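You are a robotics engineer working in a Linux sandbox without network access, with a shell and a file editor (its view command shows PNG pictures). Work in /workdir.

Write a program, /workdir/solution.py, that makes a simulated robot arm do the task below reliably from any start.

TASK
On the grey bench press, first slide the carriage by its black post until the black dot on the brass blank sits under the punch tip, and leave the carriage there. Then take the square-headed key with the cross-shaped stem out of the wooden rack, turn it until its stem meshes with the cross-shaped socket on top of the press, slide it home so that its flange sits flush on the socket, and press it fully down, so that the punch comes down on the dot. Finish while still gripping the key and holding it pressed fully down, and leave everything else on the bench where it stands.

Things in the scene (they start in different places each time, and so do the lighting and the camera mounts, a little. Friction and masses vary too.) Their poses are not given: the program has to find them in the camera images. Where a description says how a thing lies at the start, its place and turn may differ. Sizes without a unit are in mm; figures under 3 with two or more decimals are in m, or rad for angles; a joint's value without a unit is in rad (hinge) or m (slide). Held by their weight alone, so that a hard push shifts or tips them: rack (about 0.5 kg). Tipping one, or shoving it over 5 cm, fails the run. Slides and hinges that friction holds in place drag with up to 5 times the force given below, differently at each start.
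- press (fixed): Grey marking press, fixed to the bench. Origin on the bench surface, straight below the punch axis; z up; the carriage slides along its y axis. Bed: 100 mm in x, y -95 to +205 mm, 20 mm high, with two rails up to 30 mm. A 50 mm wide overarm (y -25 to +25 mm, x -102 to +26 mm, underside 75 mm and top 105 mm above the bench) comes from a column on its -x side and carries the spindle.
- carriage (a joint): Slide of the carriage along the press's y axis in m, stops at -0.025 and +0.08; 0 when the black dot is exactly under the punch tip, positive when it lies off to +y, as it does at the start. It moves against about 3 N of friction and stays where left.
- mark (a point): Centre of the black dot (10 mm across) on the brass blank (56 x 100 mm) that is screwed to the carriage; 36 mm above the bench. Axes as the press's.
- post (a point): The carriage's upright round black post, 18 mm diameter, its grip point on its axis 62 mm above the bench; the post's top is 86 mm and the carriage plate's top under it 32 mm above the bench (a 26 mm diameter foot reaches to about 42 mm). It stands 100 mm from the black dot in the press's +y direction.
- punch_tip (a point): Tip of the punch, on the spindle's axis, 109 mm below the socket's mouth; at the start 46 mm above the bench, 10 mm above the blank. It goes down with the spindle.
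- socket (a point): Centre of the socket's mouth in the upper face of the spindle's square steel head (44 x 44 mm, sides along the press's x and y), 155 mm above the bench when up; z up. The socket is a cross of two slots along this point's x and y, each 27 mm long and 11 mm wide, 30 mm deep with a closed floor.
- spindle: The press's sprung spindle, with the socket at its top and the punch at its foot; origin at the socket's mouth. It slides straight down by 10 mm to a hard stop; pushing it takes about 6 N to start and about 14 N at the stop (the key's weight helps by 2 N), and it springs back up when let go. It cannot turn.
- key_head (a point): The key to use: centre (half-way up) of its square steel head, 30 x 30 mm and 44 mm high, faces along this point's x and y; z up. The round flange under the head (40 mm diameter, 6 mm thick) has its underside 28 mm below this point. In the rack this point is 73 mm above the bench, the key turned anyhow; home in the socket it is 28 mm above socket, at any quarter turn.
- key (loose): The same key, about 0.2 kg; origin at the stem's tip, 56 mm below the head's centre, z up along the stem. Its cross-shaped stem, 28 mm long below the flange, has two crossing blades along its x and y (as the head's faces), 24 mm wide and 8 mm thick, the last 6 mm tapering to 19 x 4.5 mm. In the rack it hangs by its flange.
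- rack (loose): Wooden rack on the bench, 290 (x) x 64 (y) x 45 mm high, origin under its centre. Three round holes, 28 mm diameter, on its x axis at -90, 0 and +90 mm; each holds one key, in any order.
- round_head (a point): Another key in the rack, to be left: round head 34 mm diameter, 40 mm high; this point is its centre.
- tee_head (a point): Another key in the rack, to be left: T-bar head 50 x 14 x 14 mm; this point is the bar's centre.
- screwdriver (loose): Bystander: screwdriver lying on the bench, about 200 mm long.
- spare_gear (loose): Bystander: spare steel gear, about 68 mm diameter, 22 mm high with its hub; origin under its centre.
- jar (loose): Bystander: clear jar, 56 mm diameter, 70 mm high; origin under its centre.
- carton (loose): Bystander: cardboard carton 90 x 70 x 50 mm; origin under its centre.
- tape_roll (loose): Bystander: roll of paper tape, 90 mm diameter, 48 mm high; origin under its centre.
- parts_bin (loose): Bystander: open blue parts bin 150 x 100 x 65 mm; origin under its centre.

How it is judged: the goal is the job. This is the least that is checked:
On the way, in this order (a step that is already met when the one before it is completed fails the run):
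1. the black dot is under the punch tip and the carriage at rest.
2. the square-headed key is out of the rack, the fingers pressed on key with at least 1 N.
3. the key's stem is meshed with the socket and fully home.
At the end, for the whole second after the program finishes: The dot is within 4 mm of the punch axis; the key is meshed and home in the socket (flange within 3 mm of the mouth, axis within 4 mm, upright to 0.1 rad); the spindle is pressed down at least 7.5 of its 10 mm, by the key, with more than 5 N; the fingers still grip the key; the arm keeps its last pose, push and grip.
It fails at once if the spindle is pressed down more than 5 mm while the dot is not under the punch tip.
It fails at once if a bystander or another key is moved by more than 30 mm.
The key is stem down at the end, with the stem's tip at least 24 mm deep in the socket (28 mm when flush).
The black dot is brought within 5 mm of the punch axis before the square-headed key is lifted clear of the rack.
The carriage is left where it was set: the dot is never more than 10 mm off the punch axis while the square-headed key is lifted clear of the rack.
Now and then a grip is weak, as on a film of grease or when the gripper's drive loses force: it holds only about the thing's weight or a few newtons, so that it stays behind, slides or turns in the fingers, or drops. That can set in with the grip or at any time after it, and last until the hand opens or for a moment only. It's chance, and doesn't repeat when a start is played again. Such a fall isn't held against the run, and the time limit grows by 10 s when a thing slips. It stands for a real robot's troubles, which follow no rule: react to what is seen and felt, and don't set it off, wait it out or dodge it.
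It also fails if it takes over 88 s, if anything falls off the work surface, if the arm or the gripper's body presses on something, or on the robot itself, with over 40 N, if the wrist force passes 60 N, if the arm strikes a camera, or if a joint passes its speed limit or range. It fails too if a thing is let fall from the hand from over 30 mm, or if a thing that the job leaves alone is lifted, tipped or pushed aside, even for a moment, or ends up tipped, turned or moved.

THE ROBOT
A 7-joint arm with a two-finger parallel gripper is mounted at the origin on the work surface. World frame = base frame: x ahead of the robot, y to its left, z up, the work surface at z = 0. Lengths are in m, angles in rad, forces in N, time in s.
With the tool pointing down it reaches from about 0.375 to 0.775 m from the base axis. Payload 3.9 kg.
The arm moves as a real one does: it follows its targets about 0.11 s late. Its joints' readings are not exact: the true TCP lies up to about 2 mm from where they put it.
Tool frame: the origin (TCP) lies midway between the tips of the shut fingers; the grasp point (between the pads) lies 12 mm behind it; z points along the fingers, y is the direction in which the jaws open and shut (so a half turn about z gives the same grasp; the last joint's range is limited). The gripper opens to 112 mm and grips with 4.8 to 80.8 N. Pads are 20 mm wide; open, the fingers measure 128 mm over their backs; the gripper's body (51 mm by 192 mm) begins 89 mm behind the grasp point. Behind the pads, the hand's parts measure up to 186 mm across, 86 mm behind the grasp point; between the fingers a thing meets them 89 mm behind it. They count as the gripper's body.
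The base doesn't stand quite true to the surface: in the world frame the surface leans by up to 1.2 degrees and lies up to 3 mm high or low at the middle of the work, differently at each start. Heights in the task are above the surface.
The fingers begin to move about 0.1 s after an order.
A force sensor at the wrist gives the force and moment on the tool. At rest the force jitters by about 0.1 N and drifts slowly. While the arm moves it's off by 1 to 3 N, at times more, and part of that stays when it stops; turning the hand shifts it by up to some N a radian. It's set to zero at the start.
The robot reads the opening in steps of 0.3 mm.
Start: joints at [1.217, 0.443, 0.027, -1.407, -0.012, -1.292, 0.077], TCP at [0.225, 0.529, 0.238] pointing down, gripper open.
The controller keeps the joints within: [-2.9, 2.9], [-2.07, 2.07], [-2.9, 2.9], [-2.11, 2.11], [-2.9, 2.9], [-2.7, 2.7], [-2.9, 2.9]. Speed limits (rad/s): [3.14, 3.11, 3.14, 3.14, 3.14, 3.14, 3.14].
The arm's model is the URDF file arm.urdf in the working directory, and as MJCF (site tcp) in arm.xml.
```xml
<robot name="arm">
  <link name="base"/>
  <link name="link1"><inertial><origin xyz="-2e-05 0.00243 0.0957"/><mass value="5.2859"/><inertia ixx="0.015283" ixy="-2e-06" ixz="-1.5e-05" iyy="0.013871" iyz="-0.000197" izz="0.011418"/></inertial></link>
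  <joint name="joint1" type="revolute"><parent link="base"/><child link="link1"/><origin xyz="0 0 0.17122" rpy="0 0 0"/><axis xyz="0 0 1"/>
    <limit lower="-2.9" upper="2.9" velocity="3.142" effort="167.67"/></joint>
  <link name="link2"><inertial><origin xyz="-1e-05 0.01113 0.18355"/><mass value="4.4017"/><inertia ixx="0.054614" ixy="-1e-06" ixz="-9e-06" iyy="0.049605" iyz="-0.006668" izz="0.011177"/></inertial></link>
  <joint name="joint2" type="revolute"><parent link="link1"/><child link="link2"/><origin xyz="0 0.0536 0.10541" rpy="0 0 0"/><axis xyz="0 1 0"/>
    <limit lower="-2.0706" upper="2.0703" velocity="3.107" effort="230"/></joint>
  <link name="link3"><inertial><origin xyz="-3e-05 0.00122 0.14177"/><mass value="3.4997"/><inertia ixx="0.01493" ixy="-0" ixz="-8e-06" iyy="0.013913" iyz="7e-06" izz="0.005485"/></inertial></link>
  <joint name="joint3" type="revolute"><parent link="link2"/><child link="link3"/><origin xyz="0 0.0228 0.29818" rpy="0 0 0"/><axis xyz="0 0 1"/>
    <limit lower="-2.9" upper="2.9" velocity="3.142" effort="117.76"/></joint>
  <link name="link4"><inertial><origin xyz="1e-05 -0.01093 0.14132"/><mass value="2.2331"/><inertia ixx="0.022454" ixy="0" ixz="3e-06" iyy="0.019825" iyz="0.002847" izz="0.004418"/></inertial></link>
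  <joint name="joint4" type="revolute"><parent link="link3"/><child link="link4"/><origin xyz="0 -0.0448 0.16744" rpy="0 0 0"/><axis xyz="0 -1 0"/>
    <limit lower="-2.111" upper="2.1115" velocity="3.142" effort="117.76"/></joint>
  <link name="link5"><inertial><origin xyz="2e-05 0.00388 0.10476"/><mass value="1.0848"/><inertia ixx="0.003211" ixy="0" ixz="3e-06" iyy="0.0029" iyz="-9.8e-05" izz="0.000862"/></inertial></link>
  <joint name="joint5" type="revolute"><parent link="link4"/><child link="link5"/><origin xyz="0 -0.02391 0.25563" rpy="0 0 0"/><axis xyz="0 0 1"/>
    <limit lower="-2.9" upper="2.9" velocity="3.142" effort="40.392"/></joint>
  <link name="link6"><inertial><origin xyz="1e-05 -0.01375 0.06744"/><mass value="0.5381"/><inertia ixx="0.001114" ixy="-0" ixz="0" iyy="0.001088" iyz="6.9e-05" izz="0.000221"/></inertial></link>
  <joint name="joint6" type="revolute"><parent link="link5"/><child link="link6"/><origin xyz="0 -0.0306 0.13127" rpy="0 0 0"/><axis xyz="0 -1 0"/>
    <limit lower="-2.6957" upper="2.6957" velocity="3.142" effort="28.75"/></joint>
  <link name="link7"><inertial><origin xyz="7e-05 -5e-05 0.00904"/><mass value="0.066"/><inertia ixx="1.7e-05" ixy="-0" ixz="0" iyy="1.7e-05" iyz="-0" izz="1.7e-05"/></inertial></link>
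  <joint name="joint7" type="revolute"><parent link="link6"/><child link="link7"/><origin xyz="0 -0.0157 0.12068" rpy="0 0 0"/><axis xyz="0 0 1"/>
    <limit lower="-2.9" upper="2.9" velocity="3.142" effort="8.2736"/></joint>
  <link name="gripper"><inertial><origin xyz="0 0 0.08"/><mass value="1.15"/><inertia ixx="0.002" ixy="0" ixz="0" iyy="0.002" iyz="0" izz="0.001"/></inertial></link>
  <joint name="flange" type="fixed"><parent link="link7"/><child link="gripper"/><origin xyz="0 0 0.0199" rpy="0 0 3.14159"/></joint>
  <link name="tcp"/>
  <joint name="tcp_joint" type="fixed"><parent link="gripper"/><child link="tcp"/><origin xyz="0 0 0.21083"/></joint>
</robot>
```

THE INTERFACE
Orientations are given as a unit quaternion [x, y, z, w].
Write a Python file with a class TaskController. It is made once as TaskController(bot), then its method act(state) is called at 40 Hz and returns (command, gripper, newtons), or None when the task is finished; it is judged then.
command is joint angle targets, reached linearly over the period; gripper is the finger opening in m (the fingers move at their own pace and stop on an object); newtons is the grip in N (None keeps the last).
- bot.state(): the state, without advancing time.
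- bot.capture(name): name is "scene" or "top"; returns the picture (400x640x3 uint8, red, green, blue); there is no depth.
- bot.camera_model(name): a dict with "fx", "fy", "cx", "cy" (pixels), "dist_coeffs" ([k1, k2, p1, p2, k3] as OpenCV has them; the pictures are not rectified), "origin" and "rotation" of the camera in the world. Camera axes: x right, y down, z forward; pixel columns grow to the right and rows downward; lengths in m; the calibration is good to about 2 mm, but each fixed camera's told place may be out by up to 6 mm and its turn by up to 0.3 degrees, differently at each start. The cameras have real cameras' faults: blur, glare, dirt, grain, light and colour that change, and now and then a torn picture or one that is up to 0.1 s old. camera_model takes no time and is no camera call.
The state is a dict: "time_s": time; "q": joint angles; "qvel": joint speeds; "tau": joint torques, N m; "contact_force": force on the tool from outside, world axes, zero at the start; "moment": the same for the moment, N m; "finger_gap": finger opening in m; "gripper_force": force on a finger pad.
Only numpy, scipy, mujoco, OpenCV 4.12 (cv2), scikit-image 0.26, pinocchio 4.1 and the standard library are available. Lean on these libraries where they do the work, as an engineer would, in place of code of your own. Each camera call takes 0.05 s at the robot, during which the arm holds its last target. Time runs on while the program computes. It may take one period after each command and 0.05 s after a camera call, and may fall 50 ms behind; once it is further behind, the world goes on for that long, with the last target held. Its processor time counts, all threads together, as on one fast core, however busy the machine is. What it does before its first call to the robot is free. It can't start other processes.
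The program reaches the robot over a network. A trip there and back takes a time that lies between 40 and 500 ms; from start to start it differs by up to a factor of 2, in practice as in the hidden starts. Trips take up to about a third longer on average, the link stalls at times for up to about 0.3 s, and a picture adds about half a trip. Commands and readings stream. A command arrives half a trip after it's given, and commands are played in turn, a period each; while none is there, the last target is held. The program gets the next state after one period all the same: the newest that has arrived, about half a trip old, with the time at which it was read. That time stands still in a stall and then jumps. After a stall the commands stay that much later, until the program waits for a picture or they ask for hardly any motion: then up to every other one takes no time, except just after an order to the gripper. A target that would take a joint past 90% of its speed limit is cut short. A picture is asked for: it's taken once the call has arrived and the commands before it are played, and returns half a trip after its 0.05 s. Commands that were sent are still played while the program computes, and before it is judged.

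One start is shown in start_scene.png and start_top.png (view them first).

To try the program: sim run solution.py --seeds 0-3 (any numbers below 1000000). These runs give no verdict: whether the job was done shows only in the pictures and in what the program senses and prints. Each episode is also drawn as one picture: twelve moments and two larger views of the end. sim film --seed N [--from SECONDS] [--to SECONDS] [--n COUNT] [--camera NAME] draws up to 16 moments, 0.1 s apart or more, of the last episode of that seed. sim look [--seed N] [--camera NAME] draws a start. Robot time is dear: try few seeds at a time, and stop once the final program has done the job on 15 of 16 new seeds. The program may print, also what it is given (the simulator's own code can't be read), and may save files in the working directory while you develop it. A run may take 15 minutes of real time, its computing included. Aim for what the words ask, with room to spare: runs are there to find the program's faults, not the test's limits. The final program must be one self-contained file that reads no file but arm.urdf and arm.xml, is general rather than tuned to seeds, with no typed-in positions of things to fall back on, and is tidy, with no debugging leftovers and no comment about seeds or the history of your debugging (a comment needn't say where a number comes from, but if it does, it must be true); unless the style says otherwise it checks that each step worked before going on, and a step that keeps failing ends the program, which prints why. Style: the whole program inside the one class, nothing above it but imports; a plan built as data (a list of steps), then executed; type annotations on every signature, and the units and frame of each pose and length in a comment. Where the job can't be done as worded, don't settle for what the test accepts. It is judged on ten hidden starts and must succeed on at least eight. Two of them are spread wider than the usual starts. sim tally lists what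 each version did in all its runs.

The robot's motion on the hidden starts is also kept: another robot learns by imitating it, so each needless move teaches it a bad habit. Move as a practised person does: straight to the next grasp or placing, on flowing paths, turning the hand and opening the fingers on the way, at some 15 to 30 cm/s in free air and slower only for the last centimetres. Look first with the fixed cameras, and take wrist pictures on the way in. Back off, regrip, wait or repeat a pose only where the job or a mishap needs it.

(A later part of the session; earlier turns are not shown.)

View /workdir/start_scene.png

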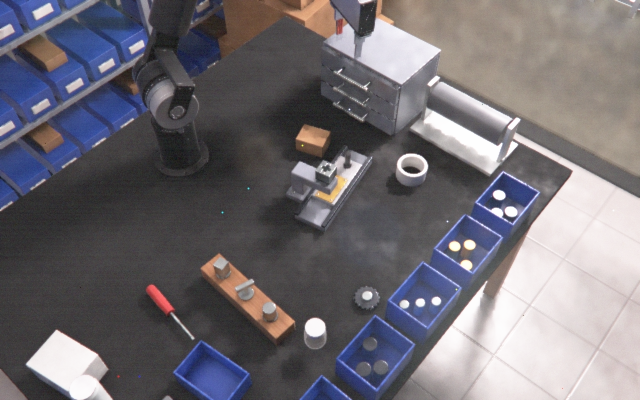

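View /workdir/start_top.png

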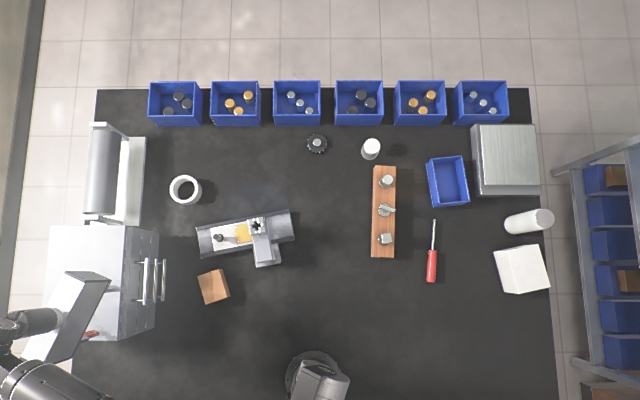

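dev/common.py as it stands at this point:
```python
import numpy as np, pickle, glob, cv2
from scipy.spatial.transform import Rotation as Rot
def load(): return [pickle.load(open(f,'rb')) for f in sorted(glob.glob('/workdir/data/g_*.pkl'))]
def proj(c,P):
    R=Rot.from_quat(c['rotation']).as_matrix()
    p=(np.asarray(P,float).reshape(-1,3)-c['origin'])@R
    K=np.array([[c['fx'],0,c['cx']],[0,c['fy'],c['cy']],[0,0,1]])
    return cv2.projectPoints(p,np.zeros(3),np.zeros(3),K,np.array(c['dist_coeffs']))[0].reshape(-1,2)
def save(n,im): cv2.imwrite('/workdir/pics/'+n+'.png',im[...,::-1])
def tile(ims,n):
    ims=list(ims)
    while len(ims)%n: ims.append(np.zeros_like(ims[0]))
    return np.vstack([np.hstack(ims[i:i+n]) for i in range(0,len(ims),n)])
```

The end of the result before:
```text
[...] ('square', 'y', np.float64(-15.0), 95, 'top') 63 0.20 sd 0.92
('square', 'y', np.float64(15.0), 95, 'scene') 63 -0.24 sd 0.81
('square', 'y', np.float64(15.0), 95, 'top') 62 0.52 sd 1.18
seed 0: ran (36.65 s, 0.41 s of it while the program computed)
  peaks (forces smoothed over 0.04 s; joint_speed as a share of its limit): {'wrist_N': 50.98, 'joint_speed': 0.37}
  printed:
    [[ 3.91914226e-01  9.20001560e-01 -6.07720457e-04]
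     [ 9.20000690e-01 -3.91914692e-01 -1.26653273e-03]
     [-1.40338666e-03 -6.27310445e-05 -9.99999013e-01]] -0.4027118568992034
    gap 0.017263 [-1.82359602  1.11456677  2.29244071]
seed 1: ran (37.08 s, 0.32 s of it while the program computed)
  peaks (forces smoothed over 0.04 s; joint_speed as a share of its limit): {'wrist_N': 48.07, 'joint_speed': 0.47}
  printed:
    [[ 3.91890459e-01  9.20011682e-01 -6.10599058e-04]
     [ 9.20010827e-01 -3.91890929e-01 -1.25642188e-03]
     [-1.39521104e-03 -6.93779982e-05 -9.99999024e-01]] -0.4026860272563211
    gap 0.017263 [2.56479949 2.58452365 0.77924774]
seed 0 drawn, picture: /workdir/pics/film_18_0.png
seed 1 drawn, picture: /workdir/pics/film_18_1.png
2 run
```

View /workdir/pics/film_18_0.png

```bash
cd /workdir/dev; cat > pl.py <<'E'
from common import *
import sys
np.set_printoptions(precision=1,suppress=True,linewidth=220,floatmode='fixed')
f=sorted(glob.glob('/workdir/data/x_*.pkl'))[int(sys.argv[1])];d=pickle.load(open(f,'rb'));L=d['log']
R=Rot.from_rotvec([0,0,d['x'][17]]).as_matrix();o=np.r_[d['x'][15:17],0];step=int(sys.argv[2])
for i,l in enumerate(L):
    if i%step==0 and (len(sys.argv)<4 or l['tag'] in sys.argv[3].split(',')):
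        fm=lambda v:' '.join('%6.1f'%a for a in v)
        print('%6s %5.2f'%(l['tag'],l['time_s']),'cmd',fm((l['p']-o)@R*1e3),'|err',fm((l['pm']-l['p'])@R*1e3),'|F',fm(l['contact_force']@R),'|M',' '.join('%5d'%a for a in l['moment']@R*1e3),'|gap %.1f %.1f'%(l['finger_gap']*1e3,l['gripper_force']))
E
python pl.py 0 6
```

```bash
cd /workdir/dev; python pl.py 1 7
```

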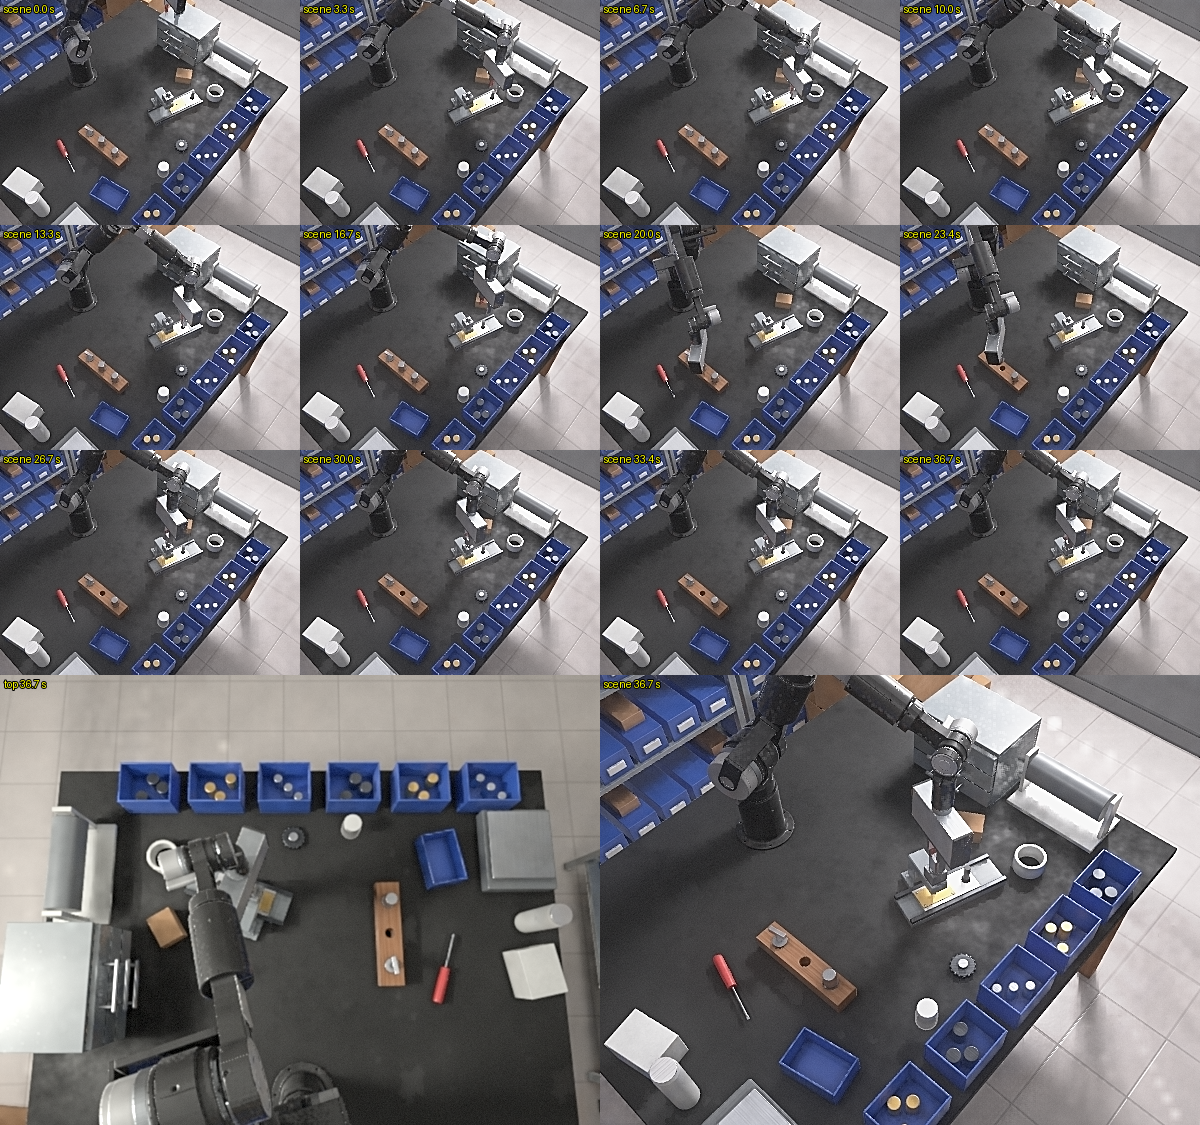

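```text
  appr  0.00 cmd -429.0  265.0  237.8 |err   -0.0    0.0    0.0 |F    0.0    0.0    0.0 |M    -1    -2    -3 |gap 112.1 0.0
  appr  1.20 cmd -424.0  263.8  237.8 |err   -5.0    1.2    0.0 |F    0.0    0.1   -0.1 |M    -2    -1   -10 |gap 112.1 0.0
  appr  1.35 cmd -401.0  258.3  237.7 |err  -28.0    6.8    0.1 |F    0.2   -0.2    0.1 |M     0     8     3 |gap 112.1 0.0
  appr  1.53 cmd -354.6  247.0  236.8 |err  -73.2   17.5    0.6 |F   -1.4    0.2   -0.1 |M    -8    78     1 |gap 99.6 0.0
  appr  1.65 cmd -288.3  231.0  233.7 |err -131.9   31.6    2.3 |F   -1.6    1.1    0.5 |M    32   131   -10 |gap 85.2 0.0
  appr  1.82 cmd -212.3  212.6  226.7 |err -173.9   42.0    9.5 |F   -1.8    0.6   -0.8 |M    33   112   -10 |gap 64.5 0.0
  appr  1.95 cmd -139.1  194.9  214.4 |err -199.6   48.6   21.0 |F    0.7    0.8   -0.5 |M    21    95     2 |gap 51.5 0.0
  appr  2.10 cmd  -78.9  180.4  196.6 |err -190.7   44.8   37.4 |F   -1.0   -0.2    1.7 |M   -31    47     9 |gap 50.1 0.0
  appr  2.27 cmd  -37.1  170.3  175.0 |err -148.8   34.1   50.6 |F   -0.2    0.8    1.5 |M   -10   -27    -3 |gap 50.1 0.0
  appr  2.42 cmd  -13.4  164.6  152.5 |err -100.3   22.4   57.4 |F    0.6    0.1   -0.8 |M   -18   -66    -4 |gap 50.1 0.0
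  appr  2.56 cmd   -3.0  162.0  132.9 |err  -63.0   13.2   59.3 |F    0.6   -0.3    1.0 |M   -37   -97    -2 |gap 50.1 0.0
  appr  2.73 cmd    0.0  161.3  119.2 |err  -26.0    4.0   46.7 |F    0.8    0.8   -1.5 |M   -46   -68     7 |gap 50.1 0.0
  appr  2.88 cmd    0.5  161.2  112.4 |err   -9.7    1.0   32.6 |F    0.7   -0.6   -0.4 |M   -20   -49     2 |gap 50.1 0.0
  appr  3.02 cmd    0.5  161.2  111.0 |err   -1.4    2.0   18.2 |F    0.2   -1.2    1.1 |M    20   -43    -6 |gap 50.1 0.0
  appr  3.18 cmd    0.5  161.2  108.8 |err    0.1    1.4    8.0 |F   -0.3   -0.3   -0.6 |M    -8     9    -9 |gap 50.1 0.0
  appr  3.32 cmd    0.5  161.2   95.7 |err   -0.1    0.9   16.7 |F   -0.0   -0.4   -0.3 |M   -17    17    -1 |gap 50.1 0.0
  appr  3.45 cmd    0.5  161.2   76.2 |err    0.1    0.7   34.9 |F   -0.5   -0.1    0.6 |M     0    19    -3 |gap 50.1 0.0
  appr  3.62 cmd    0.5  161.2   63.1 |err    0.4    0.6   39.1 |F   -0.7   -0.4   -0.2 |M     2    17     9 |gap 50.1 0.0
   pre  3.77 cmd    0.5  161.2   61.0 |err    0.1    0.2   22.7 |F   -0.0   -0.4    0.5 |M    -8     9    -1 |gap 50.1 0.0
   pre  3.92 cmd    0.5  161.2   61.0 |err   -0.5   -0.5    5.4 |F   -0.8    0.1   -1.1 |M   -11    21    -1 |gap 50.1 0.0
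   pre  4.06 cmd    0.5  161.2   61.0 |err   -0.4   -0.4   -0.3 |F   -0.3    0.0   -0.1 |M   -13    20    -1 |gap 50.1 0.0
   pre  4.22 cmd    0.5  161.2   61.0 |err   -0.1   -0.1   -0.5 |F   -0.2   -0.1    0.1 |M    -6     8     0 |gap 50.1 0.0
   pre  4.38 cmd    0.5  161.2   61.0 |err   -0.1   -0.1   -0.5 |F   -0.3   -0.0   -0.0 |M     5    23    -7 |gap 50.1 0.0
   pre  4.50 cmd    0.5  161.2   61.0 |err   -0.1   -0.1   -0.5 |F   -0.2    0.1    0.1 |M    -2     7     3 |gap 50.1 0.0
 close  4.68 cmd    0.5  161.2   61.0 |err   -0.1   -0.1   -0.5 |F   -0.5   -0.1    0.3 |M    -3    11    11 |gap 50.1 0.0
 close  4.82 cmd    0.5  161.2   61.0 |err   -0.1   -0.1   -0.5 |F   -0.4    0.1   -0.1 |M    -7    14     0 |gap 50.1 0.0
 close  4.97 cmd    0.5  161.2   61.0 |err   -0.1   -0.1   -0.5 |F   -0.3    0.1    0.2 |M     0    11     5 |gap 46.4 0.0
 close  5.12 cmd    0.5  161.2   61.0 |err   -0.1   -0.1   -0.5 |F   -0.6   -0.0   -0.0 |M   -10     1    -4 |gap 28.3 0.0
 close  5.28 cmd    0.5  161.2   61.0 |err   -0.2   -0.1   -0.5 |F   -1.8    0.2    2.1 |M     9   304    -1 |gap 17.3 5.0
 close  5.43 cmd    0.5  161.2   61.0 |err   -0.2   -0.1   -0.5 |F   -2.1    0.7    2.0 |M    97   396     0 |gap 17.3 5.0
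 close  5.57 cmd    0.5  161.2   61.0 |err   -0.2   -0.1   -0.5 |F   -2.1    0.4    2.2 |M    93   385   -13 |gap 17.3 5.0
 close  5.73 cmd    0.5  161.2   61.0 |err   -0.2   -0.1   -0.5 |F   -2.0    0.6    2.5 |M    99   397    -7 |gap 17.3 5.0
 close  5.85 cmd    0.5  161.2   61.0 |err   -0.2   -0.1   -0.5 |F   -2.0    0.5    2.1 |M   107   395   -10 |gap 17.3 5.0
 close  6.02 cmd    0.5  161.2   61.0 |err   -0.2   -0.1   -0.5 |F   -2.2    0.7    2.2 |M   105   392     2 |gap 17.3 5.0
centre  6.17 cmd    0.6  161.2   61.0 |err   -0.2   -0.1   -0.5 |F   -2.1    0.6    2.2 |M   110   396     0 |gap 17.3 5.0
centre  6.32 cmd    0.8  161.2   60.9 |err   -0.5   -0.1   -0.5 |F   -1.9    0.5    2.0 |M   106   403     2 |gap 17.3 5.0
centre  6.47 cmd    0.9  161.2   60.9 |err   -0.5   -0.1   -0.5 |F   -2.3    0.8    2.4 |M   102   397   -11 |gap 17.3 5.0
centre  6.62 cmd    0.9  161.2   60.9 |err   -0.5   -0.1   -0.5 |F   -2.3    0.5    2.2 |M   107   391   -10 |gap 17.3 5.0
centre  6.77 cmd    0.9  161.2   60.9 |err   -0.5   -0.1   -0.5 |F   -2.0    0.5    2.2 |M   105   389    -9 |gap 17.3 5.0
centre  6.92 cmd    0.9  161.2   60.9 |err   -0.5   -0.1   -0.5 |F   -2.1    0.7    2.0 |M   106   399     2 |gap 17.3 5.0
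centre  7.03 cmd    0.9  161.2   60.9 |err   -0.5   -0.1   -0.5 |F   -1.9    0.4    2.2 |M    97   400    -8 |gap 17.3 5.0
centre  7.22 cmd    0.9  161.2   60.9 |err   -0.5   -0.1   -0.5 |F   -2.1    0.5    2.1 |M    96   398    -8 |gap 17.3 5.0
  firm  7.37 cmd    0.9  161.2   60.9 |err   -0.5   -0.1   -0.5 |F   -2.2    0.7    2.0 |M   113   399     0 |gap 17.3 5.0
  firm  7.53 cmd    0.9  161.2   60.9 |err   -0.5   -0.1   -0.5 |F   -4.0    2.8    2.9 |M   537   832   -14 |gap 16.7 50.1
  firm  7.67 cmd    0.9  161.2   60.9 |err   -0.5   -0.1   -0.5 |F   -4.0    2.8    2.7 |M   564   821    -6 |gap 16.7 50.0
  firm  7.83 cmd    0.9  161.2   60.9 |err   -0.5   -0.1   -0.5 |F   -4.1    2.7    3.0 |M   554   825   -18 |gap 16.7 50.0
  firm  7.97 cmd    0.9  161.2   60.9 |err   -0.5   -0.1   -0.5 |F   -4.1    2.6    2.9 |M   551   831   -10 |gap 16.7 50.0
  firm  8.10 cmd    0.9  161.2   60.9 |err   -0.5   -0.1   -0.5 |F   -3.9    3.0    3.1 |M   566   825    -5 |gap 16.7 50.0
 lean1  8.26 cmd    0.9  161.2   60.9 |err   -0.5   -0.1   -0.5 |F   -4.6    1.7    1.4 |M   309  1025   -17 |gap 16.7 50.0
 lean1  8.42 cmd    1.5  161.2   60.9 |err   -1.1   -0.1   -0.5 |F   -4.8    1.6    1.3 |M   310  1020   -17 |gap 16.7 50.0
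 lean1  8.57 cmd    1.9  161.2   60.9 |err   -1.5   -0.1   -0.5 |F   -4.9    1.6    1.3 |M   303  1008   -15 |gap 16.7 50.0
 lean1  8.73 cmd    1.9  161.2   60.9 |err   -1.4   -0.1   -0.4 |F   -8.1    3.5   -3.1 |M   739  1759   -20 |gap 16.7 50.0
 lean1  8.85 cmd    1.9  161.2   60.9 |err   -1.4   -0.1   -0.4 |F   -8.7    4.2   -7.3 |M   884  1831   -49 |gap 16.7 50.0
 lean1  9.03 cmd    1.9  161.2   60.9 |err   -1.4   -0.1   -0.4 |F   -8.6    4.1   -7.7 |M   910  1801   -33 |gap 16.7 50.0
 lean1  9.18 cmd    1.9  161.2   60.9 |err   -1.4   -0.1   -0.4 |F   -8.8    4.1   -7.7 |M   891  1798   -42 |gap 16.7 50.0
 lean1  9.32 cmd    1.9  161.2   60.9 |err   -1.4   -0.1   -0.4 |F   -8.7    4.2   -7.7 |M   899  1798   -52 |gap 16.7 50.0
lean-2  9.45 cmd    1.2  161.2   60.9 |err   -0.7   -0.1   -0.4 |F   -8.6    4.2   -7.8 |M   892  1802   -44 |gap 16.7 50.0
lean-2  9.63 cmd   -0.1  161.2   61.0 |err    0.6   -0.1   -0.4 |F   -8.6    4.3   -7.8 |M   898  1804   -36 |gap 16.7 50.0
lean-2  9.78 cmd   -0.1  161.2   61.0 |err    0.6   -0.1   -0.4 |F   -8.7    4.1   -7.8 |M   898  1799   -47 |gap 16.7 50.0
lean-2  9.93 cmd   -0.1  161.2   61.0 |err    0.6   -0.1   -0.4 |F   -8.8    4.1   -7.8 |M   902  1814   -42 |gap 16.7 50.0
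lean-2 10.07 cmd   -0.1  161.2   61.0 |err    0.6   -0.1   -0.4 |F   -8.8    4.0   -7.5 |M   900  1802   -45 |gap 16.7 50.0
lean-2 10.22 cmd   -0.1  161.2   61.0 |err    0.6   -0.1   -0.4 |F   -8.7    4.2   -7.6 |M   907  1808   -41 |gap 16.7 50.0
lean-2 10.34 cmd   -0.1  161.2   61.0 |err    0.6   -0.1   -0.4 |F   -8.6    4.1   -7.7 |M   899  1811   -37 |gap 16.7 50.0
 lean1 10.51 cmd   -0.0  161.2   61.0 |err    0.5   -0.1   -0.4 |F   -8.6    4.2   -7.6 |M   896  1810   -43 |gap 16.7 50.0
 lean1 10.67 cmd    0.8  161.2   60.9 |err   -0.3   -0.1   -0.4 |F   -8.6    4.2   -7.7 |M   892  1803   -49 |gap 16.7 50.0
 lean1 10.82 cmd    0.9  161.2   60.9 |err   -0.4   -0.1   -0.4 |F   -8.6    4.0   -7.7 |M   900  1805   -37 |gap 16.7 50.0
 lean1 10.98 cmd    0.9  161.2   60.9 |err   -0.4   -0.1   -0.4 |F   -8.5    4.2   -7.7 |M   900  1803   -42 |gap 16.7 50.0
 lean1 11.12 cmd    0.9  161.2   60.9 |err   -0.4   -0.1   -0.4 |F   -8.6    4.1   -7.7 |M   898  1799   -41 |gap 16.7 50.0
 lean1 11.26 cmd    0.9  161.2   60.9 |err   -0.4   -0.1   -0.4 |F   -8.6    3.9   -7.7 |M   899  1797   -52 |gap 16.7 50.0
 lean1 11.42 cmd    0.9  161.2   60.9 |err   -0.4   -0.1   -0.4 |F   -8.6    3.9   -7.6 |M   889  1814   -34 |gap 16.7 50.0
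 slide 11.57 cmd    0.9  161.2   60.9 |err   -0.4   -0.1   -0.4 |F   -8.7    4.0   -7.6 |M   896  1798   -43 |gap 16.7 50.0
 slide 11.71 cmd    0.9  159.7   60.9 |err   -0.4    1.4   -0.4 |F   -8.7    4.1   -7.5 |M   898  1812   -49 |gap 16.7 50.0
 slide 11.88 cmd    0.9  153.4   60.9 |err   -0.4    7.7   -0.4 |F   -8.8    4.1   -7.7 |M   900  1802   -39 |gap 16.7 50.0
 slide 12.02 cmd    0.9  142.1   60.8 |err   -0.4   19.0   -0.3 |F   -8.6    4.2   -7.8 |M   897  1807   -32 |gap 16.7 50.0
 slide 12.18 cmd    0.9  127.9   60.7 |err   -0.4   30.9   -0.2 |F   -9.6    9.8   -3.7 |M  2088  2081   -79 |gap 16.7 50.0
 slide 12.32 cmd    0.9  114.4   60.5 |err   -0.3   35.4   -0.2 |F   -9.7   10.3   -4.2 |M  2132  2007   -96 |gap 16.7 50.0
 slide 12.48 cmd    0.9  104.6   60.4 |err   -0.3   31.3   -0.2 |F   -9.2    9.6   -7.0 |M  2044  1797   -69 |gap 16.7 50.0
 slide 12.63 cmd    0.9  100.1   60.4 |err   -0.2   23.5   -0.3 |F  -10.0   10.0   -5.2 |M  2117  1972   -72 |gap 16.7 50.0
  slid 12.77 cmd    0.9   99.5   60.4 |err   -0.1   13.0   -0.4 |F   -9.5    9.0   -7.0 |M  2060  1889   -69 |gap 16.7 50.0
  slid 12.93 cmd    0.9   99.5   60.4 |err   -0.1    4.3   -0.5 |F   -9.1    8.8   -7.6 |M  1996  1873   -57 |gap 16.7 50.0
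  slid 13.07 cmd    0.9   99.5   60.4 |err   -0.0    1.9   -0.5 |F   -8.8    9.0   -7.3 |M  1977  1884   -61 |gap 16.7 50.0
  slid 13.22 cmd    0.9   99.5   60.4 |err   -0.0    1.8   -0.5 |F   -9.2    8.7   -6.3 |M  1962  1910   -68 |gap 16.7 50.0
  slid 13.38 cmd    0.9   99.5   60.4 |err   -0.0    1.8   -0.5 |F   -9.0    9.0   -6.4 |M  1964  1914   -63 |gap 16.7 50.0
  slid 13.52 cmd    0.9   99.5   60.4 |err   -0.0    1.8   -0.5 |F   -9.1    9.1   -6.2 |M  1966  1900   -71 |gap 16.7 50.0
  open 14.45 cmd    0.9   99.5   60.4 |err   -0.0    1.8   -0.5 |F   -9.2    8.8   -6.3 |M  1966  1918   -72 |gap 16.7 50.0
  open 14.60 cmd    0.9   99.5   60.4 |err   -0.0    1.8   -0.5 |F   -9.2    9.2   -6.2 |M  1962  1906   -69 |gap 16.7 50.0
  open 14.76 cmd    0.9   99.5   60.4 |err    1.1    0.9   -0.1 |F   -0.2    0.5    0.4 |M    25    -7     0 |gap 23.5 0.0
  open 14.90 cmd    0.9   99.5   60.4 |err    1.9    0.1    0.5 |F   -0.5   -0.3    0.0 |M    -2     5    -9 |gap 40.5 0.0
  open 15.05 cmd    0.9   99.5   60.4 |err    1.4   -0.6    0.3 |F   -0.3   -0.1    0.3 |M     0    18    11 |gap 56.3 0.0
  open 15.18 cmd    0.9   99.5   60.9 |err    1.1   -0.8   -0.3 |F   -0.6    0.1    0.1 |M   -12    19    -2 |gap 58.0 0.0
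  open 15.36 cmd    0.9   99.5   71.5 |err    1.0   -0.9  -10.9 |F   -0.3   -0.1    0.1 |M    -3    13    -2 |gap 58.0 0.0
  open 15.51 cmd    0.9   99.5   98.9 |err    1.0   -0.9  -38.3 |F   -0.4   -0.2   -0.2 |M    -6    18    -3 |gap 58.0 0.0
  open 15.64 cmd    0.9   99.5  137.0 |err    0.2   -1.8  -72.6 |F    0.4   -0.4   -1.1 |M   -15    18     0 |gap 58.0 0.0
  open 15.78 cmd    0.9   99.5  172.7 |err   -0.3   -2.8  -89.2 |F    0.4    1.0   -0.7 |M     0     2     5 |gap 58.0 0.0
  open 15.94 cmd    0.9   99.5  194.7 |err    0.7   -2.6  -74.1 |F   -0.2    0.2   -0.6 |M    -9     3     4 |gap 58.0 0.0
  open 16.09 cmd    0.9   99.5  200.4 |err    1.2   -2.2  -41.4 |F    0.4    0.6    0.9 |M     0    23     0 |gap 58.0 0.0
 tokey 16.26 cmd    1.1   97.0  200.4 |err    1.4    0.5  -10.6 |F    0.2   -0.3    0.5 |M    -2    14    -6 |gap 58.0 0.0
 tokey 16.40 cmd    2.4   76.9  200.4 |err   -0.2   21.0   -0.9 |F   -0.7   -0.5    0.7 |M    -6    20     5 |gap 58.0 0.0
 tokey 16.52 cmd    5.7   29.8  200.4 |err   -3.9   68.1   -0.2 |F   -0.6    0.2    0.3 |M    -9     7     0 |gap 58.0 0.0
 tokey 16.70 cmd   10.6  -42.7  200.4 |err   -9.8  137.5    0.9 |F   -1.4    1.6    0.2 |M   112    48     6 |gap 58.0 0.0
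 tokey 16.85 cmd   16.7 -131.1  200.4 |err  -14.9  200.1   -0.4 |F    0.5    1.2    0.5 |M   130    22     0 |gap 58.0 0.0
 tokey 16.96 cmd   22.9 -221.9  200.4 |err  -18.5  255.6   -0.2 |F    0.0    0.5   -0.1 |M   131     0     5 |gap 58.0 0.0
 tokey 17.14 cmd   28.4 -301.0  200.4 |err  -17.0  245.8    0.7 |F    0.8    2.8    1.3 |M    66   -27    -6 |gap 58.0 0.0
 tokey 17.29 cmd   32.2 -357.2  200.4 |err  -14.2  212.9    1.6 |F   -0.1    0.1    0.1 |M    -8   -48    -6 |gap 58.0 0.0
 tokey 17.44 cmd   34.2 -385.9  200.4 |err   -9.8  152.1    2.0 |F    1.8   -1.3   -2.6 |M   -66   -53   -12 |gap 58.0 0.0
 tokey 17.60 cmd   34.6 -392.4  200.4 |err   -6.3   78.7    2.0 |F    2.0   -0.3   -2.3 |M  -125   -78   -11 |gap 58.0 0.0
 tokey 17.76 cmd   34.6 -392.4  199.1 |err   -2.7   26.1    4.8 |F    2.0   -2.0   -0.6 |M  -142   -82   -21 |gap 58.0 0.0
 tokey 17.88 cmd   34.6 -392.4  188.8 |err   -1.4    5.9   14.9 |F    2.8   -0.6    0.1 |M  -127   -73   -15 |gap 58.0 0.0
 tokey 18.05 cmd   34.6 -392.4  166.4 |err   -0.4    0.5   35.6 |F    2.9   -0.3    0.5 |M   -12   -97   -20 |gap 58.0 0.0
 tokey 18.18 cmd   34.6 -392.4  135.6 |err    0.1    0.5   63.6 |F    2.5   -0.9    0.4 |M    -1   -62   -13 |gap 58.0 0.0
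 tokey 18.34 cmd   34.6 -392.4  103.4 |err    1.6    0.5   80.4 |F    2.5   -0.2    1.4 |M   -15   -80   -20 |gap 58.0 0.0
 tokey 18.48 cmd   34.6 -392.4   77.6 |err    1.3    0.9   81.7 |F    2.8   -1.0   -0.4 |M   -14   -88   -24 |gap 58.0 0.0
 tokey 18.65 cmd   34.6 -392.4   63.2 |err    0.0    1.4   64.3 |F    1.6    0.2   -1.1 |M   -11   -32   -13 |gap 58.0 0.0
 tokey 18.79 cmd   34.6 -392.4   59.8 |err    1.4    1.6   44.8 |F    3.2    0.1    1.3 |M   -14  -100   -10 |gap 58.0 0.0
  prek 18.95 cmd   34.6 -392.4   59.8 |err    0.4    1.8   17.5 |F    2.5    0.5   -0.9 |M   -27   -94   -21 |gap 58.0 0.0
  prek 19.08 cmd   34.6 -392.4   59.8 |err    0.0    1.2    4.3 |F    2.2   -0.4   -1.2 |M    -9   -93   -15 |gap 58.0 0.0
  prek 19.24 cmd   34.6 -392.4   59.8 |err    0.1    0.7    0.2 |F    2.3   -0.0    0.0 |M    -8   -92   -27 |gap 58.0 0.0
  prek 19.41 cmd   34.6 -392.4   59.8 |err    0.2    0.4    0.1 |F    2.5   -0.1    0.2 |M     4   -91   -17 |gap 58.0 0.0
  prek 19.56 cmd   34.6 -392.4   59.8 |err    0.1    0.3    0.0 |F    2.8   -0.1    0.2 |M    -9   -89   -23 |gap 58.0 0.0
closek 20.49 cmd   34.6 -392.4   59.8 |err   -0.0   -0.3    0.0 |F    2.6   -0.2   -0.0 |M    -2   -91   -18 |gap 58.0 0.0
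closek 20.63 cmd   34.6 -392.4   59.8 |err   -0.0   -0.3    0.0 |F    2.9   -0.2    0.1 |M    -5   -90   -22 |gap 58.0 0.0
closek 20.79 cmd   34.6 -392.4   59.8 |err   -0.1   -0.3    0.0 |F    2.9   -0.2    0.0 |M   -15   -98   -22 |gap 57.7 0.0
closek 20.93 cmd   34.6 -392.4   59.8 |err   -0.0   -0.3    0.0 |F    2.9   -0.1   -0.0 |M   -10   -88   -28 |gap 44.4 0.0
closek 21.08 cmd   34.6 -392.4   59.8 |err    0.6   -0.6    0.1 |F    3.3   -0.7    3.5 |M  -125   -49    -6 |gap 30.0 5.0
closek 21.24 cmd   34.6 -392.4   59.8 |err    0.6   -0.6    0.1 |F    3.4   -0.6    2.8 |M   -84  -205   -30 |gap 30.0 5.0
closek 21.39 cmd   34.6 -392.4   59.8 |err    0.6   -0.6    0.1 |F    3.4   -0.6    3.0 |M   -77  -201   -22 |gap 30.0 5.0
closek 21.53 cmd   34.6 -392.4   59.8 |err    0.6   -0.6    0.1 |F    3.4   -0.4    3.0 |M   -84  -199   -16 |gap 30.0 5.0
 firmk 21.69 cmd   34.6 -392.4   59.8 |err    0.6   -0.6    0.1 |F    3.4   -0.5    3.1 |M   -76  -208   -18 |gap 30.0 5.0
 firmk 21.81 cmd   34.6 -392.4   59.8 |err    0.6   -0.6    0.1 |F    3.4   -0.6    2.8 |M   -85  -189   -27 |gap 30.0 5.0
 firmk 21.97 cmd   34.6 -392.4   59.8 |err    0.6   -0.6    0.1 |F    4.0   -0.9    2.8 |M  -159  -303   -27 |gap 29.7 50.0
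 firmk 22.12 cmd   34.6 -392.4   59.8 |err    0.6   -0.6    0.1 |F    3.8   -0.9    2.7 |M  -154  -298   -21 |gap 29.7 50.0
 firmk 22.15 cmd   34.6 -392.4   59.8 |err    0.6   -0.6    0.1 |F    3.6   -0.8    2.6 |M  -156  -307   -25 |gap 29.7 50.0
  lift 22.43 cmd   34.6 -392.4   59.8 |err    0.6   -0.6    0.1 |F    4.1   -0.7    2.8 |M  -154  -309   -20 |gap 29.7 50.0
  lift 22.58 cmd   34.6 -392.4   63.6 |err    0.6   -0.6   -3.8 |F    3.9   -0.7    2.6 |M  -161  -312   -12 |gap 29.7 50.0
  lift 22.74 cmd   34.6 -392.4   79.4 |err    0.6   -0.6  -19.6 |F    3.9   -0.9    2.8 |M  -158  -303   -19 |gap 29.7 50.0
  lift 22.87 cmd   34.6 -392.4  107.8 |err    0.6   -0.6  -48.0 |F    4.2   -0.5    2.6 |M  -161  -320   -25 |gap 29.7 50.0
  lift 23.02 cmd   34.6 -392.4  143.3 |err   -2.6   -0.4  -77.3 |F    5.6   -0.7   -4.6 |M  -185 -1211   -12 |gap 29.7 50.0
  lift 23.17 cmd   34.6 -392.4  177.3 |err   -3.7   -0.8  -88.9 |F    1.3    0.0   -2.1 |M   -15   -94   -16 |gap 29.7 50.0
  lift 23.34 cmd   34.6 -392.4  201.9 |err   -3.4   -1.4  -75.0 |F    2.6    0.5    0.3 |M    12   -40   -25 |gap 29.7 50.0
  lift 23.49 cmd   34.6 -392.4  213.3 |err   -3.4   -1.3  -57.8 |F    1.9    1.1   -2.2 |M    -3   -77   -14 |gap 29.7 50.0
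 carry 23.60 cmd   34.6 -392.4  214.8 |err   -2.8   -1.4  -36.9 |F    3.6    0.4   -0.8 |M   -11  -118   -20 |gap 29.7 50.0
 carry 23.74 cmd   34.2 -387.2  214.7 |err   -1.9   -6.6  -14.8 |F    2.4    0.2   -0.8 |M   -12   -81   -27 |gap 29.7 50.0
 carry 23.94 cmd   32.3 -364.5  214.5 |err    1.3  -28.5   -2.0 |F    3.4    0.2   -1.1 |M    -5  -105    -8 |gap 29.7 50.0
 carry 24.06 cmd   28.6 -319.8  214.1 |err    5.1  -72.9   -0.7 |F    2.5   -0.1   -2.2 |M   -13   -85   -26 |gap 29.7 50.0
 carry 24.06 cmd   23.4 -257.0  213.6 |err   10.3 -135.7   -0.2 |F    2.5   -0.1   -2.2 |M   -13   -85   -26 |gap 29.7 50.0
 carry 24.38 cmd   17.4 -184.9  213.0 |err   14.7 -180.9    2.7 |F    1.7    0.8   -1.9 |M   100   -35    -5 |gap 29.7 50.0
 carry 24.53 cmd   11.6 -114.7  212.4 |err   20.0 -241.7    2.2 |F    2.9   -4.1   -0.8 |M  -317  -117   -28 |gap 29.7 50.0
 carry 24.66 cmd    6.8  -57.1  212.0 |err   21.8 -263.7    2.2 |F    1.3   -0.3   -1.1 |M  -153   -82   -10 |gap 29.7 50.0
 carry 24.81 cmd    3.7  -19.7  211.7 |err   20.2 -238.6    2.6 |F    0.5   -0.3   -1.8 |M   -41  -180    -7 |gap 29.7 50.0
 carry 24.97 cmd    2.3   -3.7  211.5 |err   14.1 -178.9    4.1 |F   -1.0    0.3   -1.4 |M    -5    -9    -1 |gap 29.7 50.0
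 above 25.12 cmd    2.2   -1.7  211.5 |err    8.7 -107.1    4.4 |F   -0.5   -0.1   -2.1 |M    76     7     0 |gap 29.7 50.0
 above 25.28 cmd    2.2   -1.7  211.5 |err    3.2  -48.5    3.5 |F    0.5    0.6   -1.1 |M   136    24    12 |gap 29.7 50.0
 above 25.43 cmd    2.2   -1.7  211.5 |err   -0.1  -15.5    2.8 |F   -0.8    1.3   -2.8 |M   148    42     2 |gap 29.7 50.0
 above 25.58 cmd    2.2   -1.7  211.5 |err   -1.2   -0.8    1.6 |F    0.4    0.9   -2.3 |M    83    13     4 |gap 29.7 50.0
 above 25.73 cmd    2.2   -1.7  211.5 |err   -0.5   -0.1    0.7 |F   -0.7    0.0   -1.2 |M     5     7    -1 |gap 29.7 50.0
 above 25.86 cmd    2.2   -1.7  211.5 |err   -0.2   -0.2    0.5 |F   -0.5    0.2   -1.4 |M    -1    13    -4 |gap 29.7 50.0
   ins 26.85 cmd    2.2   -1.7  210.5 |err   -0.1    0.2    1.0 |F   -0.7   -0.0   -1.6 |M    -6    20     3 |gap 29.7 50.0
   ins 26.92 cmd    2.2   -1.7  209.3 |err   -0.1    0.2    2.2 |F   -0.4   -0.1   -1.7 |M     1    14    -3 |gap 29.7 50.0
   ins 27.18 cmd    2.2   -1.7  208.1 |err   -0.1    0.2    3.4 |F   -0.3   -0.1   -1.7 |M     1    12     9 |gap 29.7 50.0
   ins 27.33 cmd    2.2   -1.7  206.9 |err   -0.1    0.2    4.6 |F   -0.5   -0.0   -1.7 |M     1     9     2 |gap 29.7 50.0
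   ins 27.46 cmd    2.2   -1.7  205.7 |err   -0.2    0.2    5.2 |F   -0.5   -0.0   -1.7 |M     2     9    -3 |gap 29.7 50.0
   ins 27.62 cmd    2.2   -1.7  204.5 |err    0.7    0.9    5.7 |F   -0.1    0.2   -1.0 |M    11   -11    -3 |gap 29.7 50.0
   ins 27.77 cmd    2.2   -1.7  203.3 |err    0.4    0.6    5.2 |F   -0.4    0.3   -1.5 |M    -8    14     0 |gap 29.7 50.0
   ins 27.93 cmd    2.2   -1.7  202.1 |err    0.0    0.4    4.6 |F   -0.4   -0.2   -1.7 |M     1    19    -8 |gap 29.7 50.0
   ins 28.07 cmd    2.2   -1.7  200.9 |err   -0.1    0.3    4.5 |F   -0.4    0.1   -1.1 |M     3    18     5 |gap 29.7 50.0
   ins 28.23 cmd    2.2   -1.7  199.7 |err   -0.2    0.3    4.4 |F   -0.6    0.1   -1.6 |M    -6     4    -2 |gap 29.7 50.0
   ins 28.37 cmd    2.2   -1.7  198.5 |err   -0.2    0.3    4.4 |F   -0.6    0.1   -1.5 |M     2     9     0 |gap 29.7 50.0
   ins 28.42 cmd    2.2   -1.7  197.3 |err   -0.2    0.3    5.2 |F   -0.8    0.0   -1.2 |M     0     0     1 |gap 29.7 50.0
   ins 28.66 cmd    2.2   -1.7  196.1 |err   -0.0    0.1    4.5 |F   -0.1   -0.0   -1.4 |M     0     3    -3 |gap 29.7 50.0
   ins 28.83 cmd    2.2   -1.7  194.9 |err   -0.1    0.1    4.3 |F   -0.3    0.0   -1.8 |M     5    28    -2 |gap 29.7 50.0
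   ins 28.97 cmd    2.2   -1.7  193.7 |err   -0.0    0.1    4.7 |F   -0.1    0.4   -1.3 |M    -2     9    -4 |gap 29.7 50.0
   ins 29.11 cmd    2.2   -1.7  192.5 |err   -0.1    0.1    4.8 |F   -0.4    0.1   -1.4 |M     4    11    -2 |gap 29.7 50.0
   ins 29.23 cmd    2.2   -1.7  191.3 |err   -0.1    0.1    5.0 |F   -0.3   -0.2   -1.8 |M    -5    21     2 |gap 29.7 50.0
   ins 29.42 cmd    2.2   -1.7  190.1 |err   -0.1    0.2    4.7 |F   -0.3   -0.0   -1.3 |M     1     2     6 |gap 29.7 50.0
   ins 29.57 cmd    2.2   -1.7  188.9 |err   -0.1    0.2    4.6 |F   -0.7   -0.0   -1.8 |M    -1    16    -5 |gap 29.7 50.0
   ins 29.73 cmd    2.2   -1.7  187.7 |err   -0.1    0.2    4.6 |F   -0.5    0.2   -1.7 |M    -5    10    -7 |gap 29.7 50.0
   ins 29.88 cmd    2.2   -1.7  186.5 |err   -0.1    0.2    4.6 |F   -0.4    0.4   -1.8 |M     5    12     0 |gap 29.7 50.0
   ins 30.02 cmd    2.2   -1.7  185.3 |err   -0.1    0.2    4.6 |F   -0.6    0.2   -1.5 |M     5     9     8 |gap 29.7 50.0
   ins 30.15 cmd    2.2   -1.7  184.1 |err   -0.1    0.2    4.8 |F   -0.6   -0.2   -1.4 |M     2     4     5 |gap 29.7 50.0
   ins 30.31 cmd    2.2   -1.7  182.9 |err   -0.1    0.2    4.8 |F   -0.2    0.2   -1.5 |M     0     8     1 |gap 29.7 50.0
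   ins 30.48 cmd    2.2   -1.7  181.7 |err   -0.2    0.2    4.6 |F   -0.5   -0.0   -1.8 |M     4     0     2 |gap 29.7 50.0
   ins 30.62 cmd    2.2   -1.7  180.5 |err   -0.2    0.2    4.6 |F   -0.5   -0.3   -1.8 |M     7    13    -1 |gap 29.7 50.0
   ins 30.78 cmd    2.2   -1.7  179.3 |err   -0.2    0.3    4.6 |F   -0.6    0.5   -1.4 |M     6     5    -2 |gap 29.7 50.0
   ins 30.92 cmd    2.2   -1.7  178.1 |err   -0.2    0.3    4.7 |F   -0.3   -0.1   -1.6 |M    -5    11     1 |gap 29.7 50.0
   ins 31.06 cmd    2.2   -1.7  176.9 |err   -0.2    0.3    4.8 |F   -0.4   -0.0   -1.5 |M    11     7     0 |gap 29.7 50.0
   ins 31.23 cmd    2.2   -1.7  175.7 |err   -0.2    0.3    4.6 |F   -0.1    0.6   -1.7 |M    -1    11     6 |gap 29.7 50.0
   ins 31.37 cmd    2.2   -1.7  174.5 |err   -0.2    0.3    4.7 |F   -0.5   -0.0   -1.6 |M    -5    15    -4 |gap 29.7 50.0
   ins 31.53 cmd    2.2   -1.7  173.3 |err   -0.2    0.3    4.6 |F   -0.2    0.2   -1.4 |M     3    18     2 |gap 29.7 50.0
   ins 31.67 cmd    2.2   -1.7  172.1 |err   -0.2    0.3    4.7 |F   -0.4    0.1   -1.6 |M    -4     6     6 |gap 29.7 50.0
   ins 31.82 cmd    2.2   -1.7  170.9 |err   -0.0    0.0    4.7 |F   -0.0    0.2   -1.3 |M    -9     7    -3 |gap 29.7 50.0
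   ins 31.82 cmd    2.2   -1.7  169.7 |err   -0.0    0.0    5.9 |F   -0.0    0.2   -1.3 |M    -9     7    -3 |gap 29.7 50.0
   ins 32.13 cmd    2.2   -1.7  168.5 |err    0.4    0.1    5.4 |F   -1.5    0.0    4.8 |M    46   311    15 |gap 29.7 50.0
   ins 32.26 cmd    2.2   -1.7  167.3 |err    0.4    0.1    5.6 |F   -1.0    0.4    5.3 |M   113   275    18 |gap 29.7 50.0
   ins 32.41 cmd    2.2   -1.7  166.1 |err    0.4    0.1    5.4 |F   -1.5    0.4    6.7 |M   113   299     0 |gap 29.7 50.0
   ins 32.58 cmd    2.2   -1.7  164.9 |err    0.4    0.1    5.3 |F   -1.4    0.2    7.6 |M    72   345    12 |gap 29.7 50.0
   ins 32.73 cmd    2.2   -1.7  163.7 |err    0.4    0.1    5.5 |F   -1.4   -0.1    8.8 |M    60   411     4 |gap 29.7 50.0
   ins 32.86 cmd    2.2   -1.7  162.5 |err    0.4    0.2    5.7 |F   -1.9   -0.2    9.1 |M    31   447    16 |gap 29.7 50.0
   ins 33.01 cmd    2.2   -1.7  161.3 |err    0.4    0.2    5.8 |F   -2.2   -0.5   10.0 |M    24   492     5 |gap 29.7 50.0
   ins 33.13 cmd    2.2   -1.7  160.1 |err    0.4    0.2    6.1 |F   -1.8   -0.1   10.5 |M     8   531     8 |gap 29.7 50.0
   ins 33.32 cmd    2.2   -1.7  158.9 |err    0.4    0.2    6.0 |F   -2.1   -0.5   11.9 |M   -13   583    -4 |gap 29.7 50.0
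   ins 33.46 cmd    2.2   -1.7  157.7 |err    0.4    0.2    6.2 |F   -3.9    0.8   17.1 |M   219   958    22 |gap 29.7 50.0
   end 33.62 cmd    2.2   -1.7  157.7 |err    0.8    0.3    6.2 |F   -4.9   -0.3   24.4 |M    21  1361     9 |gap 29.7 50.0
   end 33.76 cmd    2.2   -1.7  157.7 |err    0.8    0.3    6.1 |F   -7.2   -1.0   33.1 |M  -131  1879    -5 |gap 29.7 50.0
   end 33.92 cmd    2.2   -1.7  157.7 |err    0.8    0.3    6.1 |F   -9.7   -1.7   43.7 |M  -332  2491     3 |gap 29.7 50.0
   end 34.08 cmd    2.2   -1.7  157.7 |err    0.8    0.3    6.0 |F  -11.2   -2.3   49.4 |M  -452  2864     1 |gap 29.7 50.0
   end 34.23 cmd    2.2   -1.7  157.7 |err    0.8    0.3    6.0 |F  -11.2   -2.6   49.9 |M  -463  2905    -3 |gap 29.7 50.0
   end 34.36 cmd    2.2   -1.7  157.7 |err    0.8    0.3    6.0 |F  -11.2   -2.3   49.9 |M  -472  2896     0 |gap 29.7 50.0
```

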